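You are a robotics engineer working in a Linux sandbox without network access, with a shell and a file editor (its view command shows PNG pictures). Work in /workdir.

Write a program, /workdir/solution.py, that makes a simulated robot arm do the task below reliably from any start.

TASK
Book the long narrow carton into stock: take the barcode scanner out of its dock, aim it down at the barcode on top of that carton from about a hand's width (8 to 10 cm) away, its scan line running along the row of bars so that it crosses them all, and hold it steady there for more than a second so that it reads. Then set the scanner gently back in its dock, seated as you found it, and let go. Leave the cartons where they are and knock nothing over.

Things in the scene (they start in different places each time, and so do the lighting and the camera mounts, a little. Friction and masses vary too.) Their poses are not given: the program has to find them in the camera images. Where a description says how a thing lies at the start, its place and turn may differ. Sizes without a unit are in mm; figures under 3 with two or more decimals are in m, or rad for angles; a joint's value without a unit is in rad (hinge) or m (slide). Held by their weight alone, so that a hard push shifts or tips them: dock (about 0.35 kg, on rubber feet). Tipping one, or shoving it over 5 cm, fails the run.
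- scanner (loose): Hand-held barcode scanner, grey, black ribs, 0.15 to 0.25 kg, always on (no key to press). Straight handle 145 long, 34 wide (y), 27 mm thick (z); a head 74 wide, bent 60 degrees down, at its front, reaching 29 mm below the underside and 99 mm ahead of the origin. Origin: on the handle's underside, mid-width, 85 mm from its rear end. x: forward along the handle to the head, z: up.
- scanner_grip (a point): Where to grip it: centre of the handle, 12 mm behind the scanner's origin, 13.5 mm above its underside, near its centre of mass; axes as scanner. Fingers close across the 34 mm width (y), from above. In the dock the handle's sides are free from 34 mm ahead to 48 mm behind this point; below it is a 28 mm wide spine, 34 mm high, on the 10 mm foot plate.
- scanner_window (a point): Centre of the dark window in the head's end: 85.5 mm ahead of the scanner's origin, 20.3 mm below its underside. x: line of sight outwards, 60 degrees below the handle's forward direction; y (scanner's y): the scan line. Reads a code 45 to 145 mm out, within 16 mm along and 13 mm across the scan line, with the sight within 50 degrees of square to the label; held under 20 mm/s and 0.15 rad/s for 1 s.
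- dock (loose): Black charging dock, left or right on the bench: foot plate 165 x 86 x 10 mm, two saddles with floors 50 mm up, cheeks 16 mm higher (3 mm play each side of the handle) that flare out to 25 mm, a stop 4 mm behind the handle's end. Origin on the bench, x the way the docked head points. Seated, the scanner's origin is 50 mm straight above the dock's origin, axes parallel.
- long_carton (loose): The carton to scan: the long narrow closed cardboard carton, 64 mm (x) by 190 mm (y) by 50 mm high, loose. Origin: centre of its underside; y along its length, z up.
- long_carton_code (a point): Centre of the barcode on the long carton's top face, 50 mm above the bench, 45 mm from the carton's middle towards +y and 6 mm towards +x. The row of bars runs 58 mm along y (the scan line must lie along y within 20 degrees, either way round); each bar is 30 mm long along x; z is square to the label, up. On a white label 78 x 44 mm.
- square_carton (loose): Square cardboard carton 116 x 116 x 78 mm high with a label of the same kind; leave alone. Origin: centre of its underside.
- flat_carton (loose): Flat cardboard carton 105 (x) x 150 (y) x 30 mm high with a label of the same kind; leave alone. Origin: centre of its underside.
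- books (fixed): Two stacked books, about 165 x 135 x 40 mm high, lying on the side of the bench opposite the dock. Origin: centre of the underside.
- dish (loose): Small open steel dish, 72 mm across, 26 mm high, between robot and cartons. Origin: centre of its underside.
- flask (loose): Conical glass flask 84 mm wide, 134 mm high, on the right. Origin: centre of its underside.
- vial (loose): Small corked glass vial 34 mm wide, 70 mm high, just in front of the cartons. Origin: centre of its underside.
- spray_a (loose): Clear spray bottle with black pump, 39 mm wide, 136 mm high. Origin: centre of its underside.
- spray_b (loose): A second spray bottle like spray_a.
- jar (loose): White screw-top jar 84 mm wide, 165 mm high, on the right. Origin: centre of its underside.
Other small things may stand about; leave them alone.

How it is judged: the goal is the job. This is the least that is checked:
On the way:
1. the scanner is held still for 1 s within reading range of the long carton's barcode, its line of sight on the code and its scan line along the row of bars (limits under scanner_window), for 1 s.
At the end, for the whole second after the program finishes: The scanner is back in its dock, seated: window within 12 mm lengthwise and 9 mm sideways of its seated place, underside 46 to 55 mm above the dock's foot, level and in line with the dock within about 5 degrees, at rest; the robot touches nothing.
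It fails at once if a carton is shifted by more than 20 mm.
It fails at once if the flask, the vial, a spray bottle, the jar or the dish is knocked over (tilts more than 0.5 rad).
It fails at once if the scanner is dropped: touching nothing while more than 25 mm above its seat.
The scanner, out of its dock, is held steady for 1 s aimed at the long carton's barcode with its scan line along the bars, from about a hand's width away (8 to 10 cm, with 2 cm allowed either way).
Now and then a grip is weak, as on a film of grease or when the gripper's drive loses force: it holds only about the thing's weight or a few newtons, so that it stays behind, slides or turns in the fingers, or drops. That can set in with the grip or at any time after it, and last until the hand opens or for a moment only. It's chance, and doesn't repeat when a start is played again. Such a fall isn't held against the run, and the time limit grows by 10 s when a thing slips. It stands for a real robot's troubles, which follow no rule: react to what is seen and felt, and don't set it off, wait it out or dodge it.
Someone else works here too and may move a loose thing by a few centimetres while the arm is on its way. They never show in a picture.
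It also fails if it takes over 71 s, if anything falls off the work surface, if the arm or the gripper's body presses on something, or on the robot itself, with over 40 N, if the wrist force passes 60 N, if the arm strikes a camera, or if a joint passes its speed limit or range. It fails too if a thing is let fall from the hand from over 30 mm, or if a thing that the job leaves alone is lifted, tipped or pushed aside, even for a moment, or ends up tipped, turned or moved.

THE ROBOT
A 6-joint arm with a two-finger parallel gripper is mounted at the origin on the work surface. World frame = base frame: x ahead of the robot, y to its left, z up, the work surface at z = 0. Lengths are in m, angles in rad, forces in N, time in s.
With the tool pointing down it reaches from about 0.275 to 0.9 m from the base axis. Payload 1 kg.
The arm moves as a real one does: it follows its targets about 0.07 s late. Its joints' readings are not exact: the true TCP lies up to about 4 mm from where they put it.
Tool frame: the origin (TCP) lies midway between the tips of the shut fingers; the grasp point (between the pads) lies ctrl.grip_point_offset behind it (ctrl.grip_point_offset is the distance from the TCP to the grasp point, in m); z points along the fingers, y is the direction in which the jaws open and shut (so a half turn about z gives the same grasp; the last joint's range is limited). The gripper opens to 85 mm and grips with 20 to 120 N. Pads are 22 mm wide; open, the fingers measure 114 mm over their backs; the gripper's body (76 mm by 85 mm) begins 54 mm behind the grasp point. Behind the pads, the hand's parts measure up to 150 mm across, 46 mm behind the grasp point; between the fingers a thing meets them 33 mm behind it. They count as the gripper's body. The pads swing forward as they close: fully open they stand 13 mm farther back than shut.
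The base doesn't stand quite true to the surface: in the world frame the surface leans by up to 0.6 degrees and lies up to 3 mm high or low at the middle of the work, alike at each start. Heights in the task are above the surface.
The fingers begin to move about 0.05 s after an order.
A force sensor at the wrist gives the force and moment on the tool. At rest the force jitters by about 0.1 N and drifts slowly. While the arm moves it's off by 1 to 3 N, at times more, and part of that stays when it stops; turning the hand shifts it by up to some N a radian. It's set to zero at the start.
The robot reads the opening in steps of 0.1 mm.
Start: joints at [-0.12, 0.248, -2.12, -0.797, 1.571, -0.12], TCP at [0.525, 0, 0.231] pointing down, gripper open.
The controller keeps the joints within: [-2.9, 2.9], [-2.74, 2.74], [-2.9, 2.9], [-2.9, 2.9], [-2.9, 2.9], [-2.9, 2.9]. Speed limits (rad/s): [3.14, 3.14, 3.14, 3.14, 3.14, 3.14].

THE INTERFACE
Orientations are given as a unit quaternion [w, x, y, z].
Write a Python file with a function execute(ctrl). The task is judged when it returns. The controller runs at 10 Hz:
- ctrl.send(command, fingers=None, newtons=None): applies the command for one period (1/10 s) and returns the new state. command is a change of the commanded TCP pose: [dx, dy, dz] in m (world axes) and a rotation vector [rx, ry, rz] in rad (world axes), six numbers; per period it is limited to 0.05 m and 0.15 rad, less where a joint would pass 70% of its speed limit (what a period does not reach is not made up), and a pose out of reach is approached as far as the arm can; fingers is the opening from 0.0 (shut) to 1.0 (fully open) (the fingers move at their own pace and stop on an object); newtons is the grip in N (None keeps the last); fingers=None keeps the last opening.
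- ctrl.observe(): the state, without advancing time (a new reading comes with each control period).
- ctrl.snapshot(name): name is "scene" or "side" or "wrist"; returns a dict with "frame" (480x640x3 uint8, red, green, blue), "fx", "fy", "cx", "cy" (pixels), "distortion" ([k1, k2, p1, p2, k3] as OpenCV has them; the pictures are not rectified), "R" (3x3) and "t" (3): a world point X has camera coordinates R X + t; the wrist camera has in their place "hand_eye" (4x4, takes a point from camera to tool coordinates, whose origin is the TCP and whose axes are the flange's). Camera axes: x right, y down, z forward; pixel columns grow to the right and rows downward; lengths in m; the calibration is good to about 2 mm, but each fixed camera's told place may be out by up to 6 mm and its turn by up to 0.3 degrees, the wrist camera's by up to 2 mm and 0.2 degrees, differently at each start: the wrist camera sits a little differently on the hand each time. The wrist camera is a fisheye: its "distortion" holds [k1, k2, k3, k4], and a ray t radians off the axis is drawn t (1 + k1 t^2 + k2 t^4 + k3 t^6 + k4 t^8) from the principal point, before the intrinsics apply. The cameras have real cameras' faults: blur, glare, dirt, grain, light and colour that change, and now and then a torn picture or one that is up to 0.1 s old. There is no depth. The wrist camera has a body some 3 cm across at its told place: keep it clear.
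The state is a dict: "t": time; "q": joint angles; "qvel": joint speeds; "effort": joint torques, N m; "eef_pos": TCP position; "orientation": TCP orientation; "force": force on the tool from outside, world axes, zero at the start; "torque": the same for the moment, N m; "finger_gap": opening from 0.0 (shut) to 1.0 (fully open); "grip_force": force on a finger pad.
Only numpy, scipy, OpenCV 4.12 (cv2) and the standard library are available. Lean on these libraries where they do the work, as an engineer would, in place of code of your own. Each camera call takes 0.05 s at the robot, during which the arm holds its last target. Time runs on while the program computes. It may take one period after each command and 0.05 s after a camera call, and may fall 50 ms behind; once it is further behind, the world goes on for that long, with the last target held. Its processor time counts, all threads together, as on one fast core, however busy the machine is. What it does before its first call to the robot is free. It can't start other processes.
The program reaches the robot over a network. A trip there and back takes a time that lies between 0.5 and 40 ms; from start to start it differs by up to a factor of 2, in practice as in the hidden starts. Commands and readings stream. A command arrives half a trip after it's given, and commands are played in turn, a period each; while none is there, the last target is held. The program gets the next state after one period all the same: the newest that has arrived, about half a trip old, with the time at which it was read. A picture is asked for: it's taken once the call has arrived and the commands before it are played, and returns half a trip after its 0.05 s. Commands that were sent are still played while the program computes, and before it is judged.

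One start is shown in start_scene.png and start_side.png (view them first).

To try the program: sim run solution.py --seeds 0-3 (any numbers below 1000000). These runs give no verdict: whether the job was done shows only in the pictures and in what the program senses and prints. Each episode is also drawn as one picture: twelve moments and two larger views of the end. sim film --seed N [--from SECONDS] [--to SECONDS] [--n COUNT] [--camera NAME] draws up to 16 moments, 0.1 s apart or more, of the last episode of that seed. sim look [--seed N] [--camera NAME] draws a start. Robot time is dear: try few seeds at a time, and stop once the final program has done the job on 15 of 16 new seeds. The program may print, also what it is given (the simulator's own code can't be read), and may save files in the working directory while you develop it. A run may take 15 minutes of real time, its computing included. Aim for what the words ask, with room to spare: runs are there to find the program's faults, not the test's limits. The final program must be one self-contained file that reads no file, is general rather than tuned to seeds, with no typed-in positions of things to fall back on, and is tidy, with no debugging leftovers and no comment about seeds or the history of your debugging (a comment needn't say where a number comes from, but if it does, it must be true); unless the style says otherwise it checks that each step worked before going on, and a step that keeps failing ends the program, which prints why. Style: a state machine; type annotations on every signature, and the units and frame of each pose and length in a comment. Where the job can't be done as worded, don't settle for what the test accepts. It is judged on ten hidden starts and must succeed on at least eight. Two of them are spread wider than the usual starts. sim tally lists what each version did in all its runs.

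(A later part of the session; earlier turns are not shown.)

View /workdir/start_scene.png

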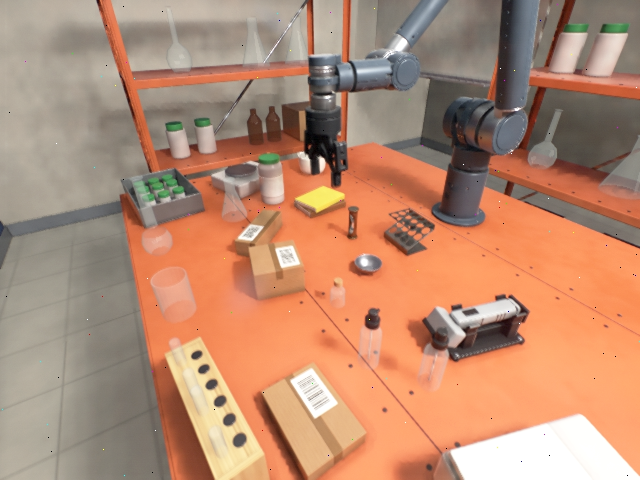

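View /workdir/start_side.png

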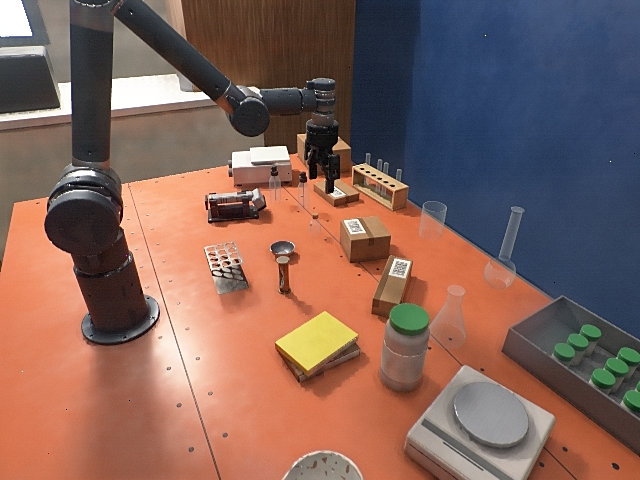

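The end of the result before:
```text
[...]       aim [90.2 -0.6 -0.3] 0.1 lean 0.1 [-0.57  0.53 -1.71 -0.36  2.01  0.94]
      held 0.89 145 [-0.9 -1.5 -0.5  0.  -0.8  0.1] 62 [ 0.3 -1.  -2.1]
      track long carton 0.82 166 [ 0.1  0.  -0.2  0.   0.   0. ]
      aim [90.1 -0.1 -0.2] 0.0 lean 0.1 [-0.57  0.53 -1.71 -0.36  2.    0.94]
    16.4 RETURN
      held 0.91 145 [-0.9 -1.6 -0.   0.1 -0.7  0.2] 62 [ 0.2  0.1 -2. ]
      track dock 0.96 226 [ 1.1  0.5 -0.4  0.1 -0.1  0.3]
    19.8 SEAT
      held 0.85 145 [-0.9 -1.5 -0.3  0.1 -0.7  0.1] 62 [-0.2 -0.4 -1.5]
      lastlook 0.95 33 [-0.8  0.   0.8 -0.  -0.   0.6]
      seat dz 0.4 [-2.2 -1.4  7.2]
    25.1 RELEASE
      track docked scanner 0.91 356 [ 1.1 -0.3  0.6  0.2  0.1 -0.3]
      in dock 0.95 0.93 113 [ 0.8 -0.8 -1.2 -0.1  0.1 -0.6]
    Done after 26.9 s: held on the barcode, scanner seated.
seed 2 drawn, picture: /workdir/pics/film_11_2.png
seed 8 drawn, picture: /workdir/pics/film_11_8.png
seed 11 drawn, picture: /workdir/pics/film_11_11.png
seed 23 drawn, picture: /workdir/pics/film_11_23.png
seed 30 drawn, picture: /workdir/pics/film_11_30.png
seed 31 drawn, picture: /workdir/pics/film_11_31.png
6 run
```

```bash
cd /workdir; cat > drop.py <<'E'


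_step=Arm.step; _aim=Job.aim; _cb=Job.come_back
_D={'t':None,'n':0}
def _a(self):
    if _D['t'] is None: _D['t']=self.arm.state['t']+DROP_AFTER[int(abs(self.dock[0,3])*1000)%len(DROP_AFTER)]; print('drop planned at',_D['t'])
    return _aim(self)
def _s(self,target,fingers=None,newtons=None):
    if _D['t'] is not None and self.state['t']>=_D['t'] and _D['n']<3:
        _D['n']+=1; fingers=0.46 if _D['n']<3 else 0.0
    _step(self,target,fingers,newtons)
Job.aim=_a; Arm.step=_s
E
(cat full.py; echo "DROP_AFTER=[0.7,1.8,2.4,5.5]"; cat drop.py rec.py) > devdrop.py; sim run devdrop.py --seeds 2,8,11,30 | grep -v -e "in dock" -e "track docked"
```

```text
seed 2: ran (44.11 s, 1.28 s of it while the program computed)
  peaks (forces smoothed over 0.04 s; joint_speed as a share of its limit): {'wrist_N': 4.57, 'joint_speed': 0.41}
  printed:
    data/run_009_08c0.pkl
    0.5 SURVEY
      find docked scanner 0.91 638 [0.35, -0.28, -0.002, 0.003, -0.002, -0.254]
      find long carton 0.77 498 [0.548, 0.166, 0.001, -0.002, 0.002, 2.111]
    3.5 APPROACH
    6.6 GRASP
    8.3 LIFT
      held 0.91 133 [-0.9 -0.4 -0.3  0.  -0.5 -0. ] 62 [ 0.  -0.2 -2.1]
    9.2 AIM
    drop planned at 14.7333
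      held 0.85 133 [-0.8 -0.4 -0.3 -0.  -0.5 -0. ] 62 [-0.2 -0.6 -2.2]
      track long carton 0.84 250 [ 2.4  0.7 -0.5  0.   0.   0.1]
    13.9 READ
      held 0.88 133 [-0.8 -0.4 -0.4 -0.  -0.5 -0.1] 62 [-0.3 -0.4 -2.1]
      track long carton 0.86 166 [ 0.3 -0.   0.2 -0.   0.   0.1]
      aim [89.5 -0.5 -0.5] 0.2 lean 0.0 [ 0.09  0.33 -2.08 -0.59  2.04  1.06]
    15.2 s, READ: the scanner slipped out of the fingers
    15.2 RECOVER
      loose 0.92 415 [0.451 0.221 0.049] [ -0. -20. -51.]
    19.7 APPROACH
      lying 0.93 [-2.   0.7 -0.5  0.5  0.2 -0.5]
      lying 0.9 [ 0.4 -0.4  0.4  0.1 -0.1 -0.1]
    23.6 GRASP
      lying 0.88 [ 0.2 -0.4  0.3 -0.4 -0.3  0.2]
    25.3 LIFT
      held 0.89 134 [-0.  -0.4 -0.1 -0.4 -0.5  0.3] 63 [-0.4 -0.3 -1.9]
    26.2 AIM
      held 0.87 134 [ 0.1 -0.5  0.5 -0.4 -0.4  0.2] 62 [-0.4 -0.3 -2.3]
      track long carton 0.86 250 [-1.   0.2 -0.2  0.   0.   0.1]
    29.8 READ
      held 0.87 134 [ 0.1 -0.5  0.3 -0.4 -0.4  0.2] 62 [-0.2 -0.1 -2.3]
      track long carton 0.87 165 [ 0.1  0.   0.2 -0.   0.   0.1]
      aim [89.4 -0.5 -0. ] 0.1 lean 0.1 [ 0.09  0.33 -2.09 -0.6   2.04  1.06]
      held 0.84 134 [ 0.1 -0.5  0.2 -0.4 -0.4  0.2] 62 [-0.2 -0.2 -2.4]
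      track long carton 0.86 164 [-0.   0.   0.1  0.   0.   0.1]
      aim [89.3 -0.4 -0.2] 0.2 lean 0.1 [ 0.09  0.33 -2.09 -0.6   2.04  1.06]
    32.4 RETURN
      held 0.86 133 [ 0.2 -0.8  1.9 -0.4  0.1  0.2] 62 [-0.  -0.2 -2.3]
      track dock 0.96 216 [ 0.2 -0.2  0.1 -0.  -0.1 -0.4]
    35.7 SEAT
      held 0.91 134 [ 0.1 -0.6  0.7 -0.4 -0.2  0.2] 62 [-0.1 -0.3 -2.4]
      lastlook 1.0 27 [ 0.   0.2 -0.  -0.  -0.  -0.3]
      seat dz -0.7 [-0.8  0.7  3.2]
    41.0 RELEASE
    Done after 42.8 s: held on the barcode, scanner seated.
seed 8: ran (41.57 s, 1.26 s of it while the program computed)
  peaks (forces smoothed over 0.04 s; joint_speed as a share of its limit): {'wrist_N': 6.53, 'joint_speed': 0.44}
  printed:
    data/run_009_e6cc.pkl
    0.5 SURVEY
      find docked scanner 0.87 643 [0.356, -0.292, -0.002, 0.001, -0.002, 0.167]
      find long carton 0.89 500 [0.71, 0.058, 0.003, 0.0, -0.0, 1.81]
    3.4 APPROACH
    7.0 GRASP
    8.7 LIFT
      held 0.91 133 [-0.7  0.6 -0.5 -0.  -0.6 -0.1] 62 [-0.   0.2 -1.9]
    9.6 AIM
    drop planned at 11.4083
    11.9 s, AIM: the scanner slipped out of the fingers
    11.9 RECOVER
      loose 0.85 466 [ 0.464 -0.171  0.032] [  1. -18.  68.]
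    16.2 APPROACH
      lying 0.94 [-1.  -1.1  1.2 -1.   0.6  0.5]
      lying 0.94 [ 0.2  0.5  0.5 -0.6 -0.6  0. ]
    20.5 GRASP
      lying 0.9 [ 0.   0.3 -0.4 -0.4 -0.6  0.1]
    22.2 LIFT
      held 0.89 133 [-1.6  1.  -4.9 -0.1  0.2  0. ] 66 [ 1.7 -0.1 -1.8]
    23.1 AIM
      held 0.85 133 [-1.1  0.7 -2.5 -0.1  1.5  0. ] 66 [ 1.8  1.  -1.6]
      track long carton 0.83 210 [ 1.2 -1.4 -2.2  0.  -0.   0.3]
    27.1 READ
      held 0.89 133 [-1.6  0.7 -4.  -0.1  0.6 -0. ] 66 [ 1.8  1.  -1.7]
      track long carton 0.91 173 [ 0.1  0.3 -0.1 -0.1 -0.  -0.1]
      aim [90.   0.7  0.7] 0.1 lean 0.1 [ 0.06  0.65 -1.75 -0.93  1.06 -1.78]
      held 0.89 133 [-1.6  0.7 -4.1 -0.1  0.6 -0. ] 66 [ 1.6  1.1 -1.4]
      track long carton 0.93 173 [ 0.  -0.  -0.1 -0.1 -0.   0. ]
      aim [90.1  0.8  0.3] 0.1 lean 0.2 [ 0.06  0.65 -1.75 -0.93  1.06 -1.78]
    29.8 RETURN
      held 0.88 133 [-1.4  0.5 -3.1 -0.1  1.1 -0.1] 66 [ 0.2 -0.1 -1.9]
      track dock 0.86 217 [-0.9 -1.2  0.5 -0.1 -0.  -0.2]
    33.1 SEAT
      held 0.91 133 [-1.5  0.6 -3.5 -0.1  0.8 -0. ] 66 [ 0.4 -0.3 -1.7]
      lastlook 0.99 30 [ 0.  -0.7  1.  -0.  -0.   0.1]
      seat dz -1.6 [-0.7  0.5  5. ]
    38.4 RELEASE
    Done after 40.2 s: held on the barcode, scanner seated.
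seed 11: ran (44.56 s, 1.27 s of it while the program computed)
  peaks (forces smoothed over 0.04 s; joint_speed as a share of its limit): {'wrist_N': 4.67, 'joint_speed': 0.41}
  printed:
    data/run_009_d8d5.pkl
    0.5 SURVEY
      find docked scanner 0.87 628 [0.379, -0.23, -0.002, 0.003, -0.0, -0.291]
      find long carton 0.86 500 [0.606, 0.217, 0.001, -0.001, -0.003, -2.764]
    3.4 APPROACH
    6.4 GRASP
    8.1 LIFT
      held 0.88 134 [-0.7 -0.6 -0.4 -0.  -0.8 -0.1] 62 [-0.   0.  -1.9]
    9.0 AIM
    drop planned at 14.4833
      held 0.75 134 [-1.  -0.4 -2.3 -0.1 -1.3 -0.1] 62 [ 0.7  0.1 -1.8]
      track long carton 0.87 250 [ 0.2 -0.8 -1.8  0.   0.   0.1]
    13.5 READ
      held 0.86 134 [-0.9 -0.4 -2.  -0.1 -1.4 -0.1] 62 [ 0.8  0.2 -1.7]
      track long carton 0.97 166 [ 0.3  0.2  0.6  0.   0.1 -0.1]
      aim [89.5 -0.1 -1.2] 0.1 lean 0.0 [ 0.19  0.59 -1.46  0.05  1.48 -0.16]
    14.9 s, READ: the scanner slipped out of the fingers
    14.9 RECOVER
      loose 0.92 464 [0.539 0.166 0.037] [  1. -28.  24.]
    18.9 APPROACH
      lying 0.88 [ 0.8 -0.3  0.2 -0.5  0.4  0.1]
      lying 0.85 [ 0.4 -0.7  1.9 -1.6 -0.9 -0.2]
    23.0 GRASP
      lying 0.81 [-0.   0.2 -0.1 -0.2 -0.4 -0.1]
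    24.7 LIFT
      held 0.83 134 [-0.6 -0.6 -0.8 -0.2 -0.6 -0.1] 63 [-0.3 -0.2 -1.7]
    25.6 AIM
      held 0.85 133 [-0.8 -0.3 -3.1 -0.2 -1.4 -0.1] 63 [ 0.6  0.3 -1.9]
      track long carton 0.89 250 [-0.6  0.4 -0.2  0.   0.   0. ]
    30.4 READ
      held 0.88 134 [-0.6 -0.4 -2.2 -0.1 -1.1  0. ] 63 [ 0.7  0.3 -2. ]
      track long carton 0.98 168 [ 0.3 -0.2  0.3  0.   0.1  0.1]
      aim [89.6  0.3 -1. ] 0.1 lean 0.0 [ 0.19  0.6  -1.43  0.08  1.48 -0.16]
      held 0.88 134 [-0.6 -0.4 -2.1 -0.1 -1.   0. ] 63 [ 0.7  0.1 -1.9]
      track long carton 0.98 168 [-0.1  0.   0.1  0.   0.1  0. ]
      aim [89.3  0.3 -0.6] 0.1 lean 0.1 [ 0.19  0.6  -1.43  0.08  1.48 -0.16]
    32.8 RETURN
      held 0.88 134 [-0.6 -0.6 -1.4 -0.1 -1.1 -0. ] 63 [-0.3 -0.2 -1.8]
      track dock 0.9 216 [-0.1  0.1  0.3 -0.  -0.  -0.3]
    36.1 SEAT
      held 0.88 134 [-0.8 -0.4 -2.1 -0.1 -1.2  0. ] 63 [-0.2 -0.  -2.2]
      lastlook 0.99 26 [-0.  -0.2  0.   0.  -0.  -0. ]
      seat dz -1.9 [-1.1  0.5  3.5]
    41.4 RELEASE
    Done after 43.2 s: held on the barcode, scanner seated.
seed 30: ran (36.87 s, 1.39 s of it while the program computed)
  peaks (forces smoothed over 0.04 s; joint_speed as a share of its limit): {'wrist_N': 4.32, 'joint_speed': 0.41}
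  printed:
    data/run_009_1c8e.pkl
    0.5 SURVEY
      find docked scanner 0.89 665 [0.388, -0.262, -0.003, 0.001, -0.003, 0.05]
      find long carton 0.86 500 [0.562, -0.146, -0.002, 0.003, -0.001, 0.447]
    3.4 APPROACH
    6.8 GRASP
    8.5 LIFT
      held 0.9 133 [-0.9 -0.1  0.  -0.  -0.5 -0.1] 62 [-0.2 -0.  -2.6]
    9.4 AIM
    drop planned at 10.075
    10.5 s, AIM: the scanner slipped out of the fingers
    10.5 RECOVER
      loose 0.93 463 [ 0.39  -0.268  0.044] [ 0. -1.  3.]
    14.0 APPROACH
    17.2 GRASP
    19.1 LIFT
      held 0.91 133 [-0.9 -0.1 -0.2 -0.1 -0.5 -0.1] 62 [-0.2 -0.4 -2.3]
    19.9 AIM
      held 0.89 133 [-0.9 -0.1 -0.4 -0.1 -0.7 -0. ] 62 [-0.4 -0.3 -2.3]
      track long carton 0.8 209 [-0.4 -1.3  0.1  0.1 -0.  -0.3]
    23.4 READ
      held 0.88 133 [-0.9 -0.2 -0.4 -0.1 -0.6 -0. ] 62 [ 0.1  0.1 -2.3]
      track long carton 0.91 169 [-0.5  0.1 -0.5  0.1 -0.1  0.1]
      aim [90.2  0.2 -1.1] 0.1 lean 0.1 [-0.25  0.41 -1.83 -0.24  1.25 -0.62]
      held 0.88 133 [-0.9 -0.2 -0.1 -0.1 -0.6 -0. ] 62 [-0.3 -0.2 -2.3]
      track long carton 0.97 169 [ 0.1 -0.   0.3  0.  -0.1  0.1]
      aim [89.8  0.1 -1.1] 0.3 lean 0.2 [-0.25  0.41 -1.83 -0.24  1.25 -0.62]
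    25.9 RETURN
      held 0.89 133 [-0.9 -0.2  0.5 -0.1 -0.5 -0.1] 62 [-0.1  0.1 -1.9]
      track dock 0.92 215 [ 1.4  2.6 -0.1 -0.1 -0.1 -0.4]
    28.5 SEAT
      held 0.91 133 [-0.9 -0.1 -0.2 -0.1 -0.6 -0.1] 62 [ 0.2  0.1 -2.4]
      lastlook 1.0 26 [ 0.  -0.2  0.   0.   0.   0.3]
      seat dz -0.7 [-0.7  0.8  2.6]
    33.7 RELEASE
    Done after 35.5 s: held on the barcode, scanner seated.
seed 2 drawn, picture: /workdir/pics/film_15_2.png
seed 8 drawn, picture: /workdir/pics/film_15_8.png
seed 11 drawn, picture: /workdir/pics/film_15_11.png
seed 30 drawn, picture: /workdir/pics/film_15_30.png
4 run
```

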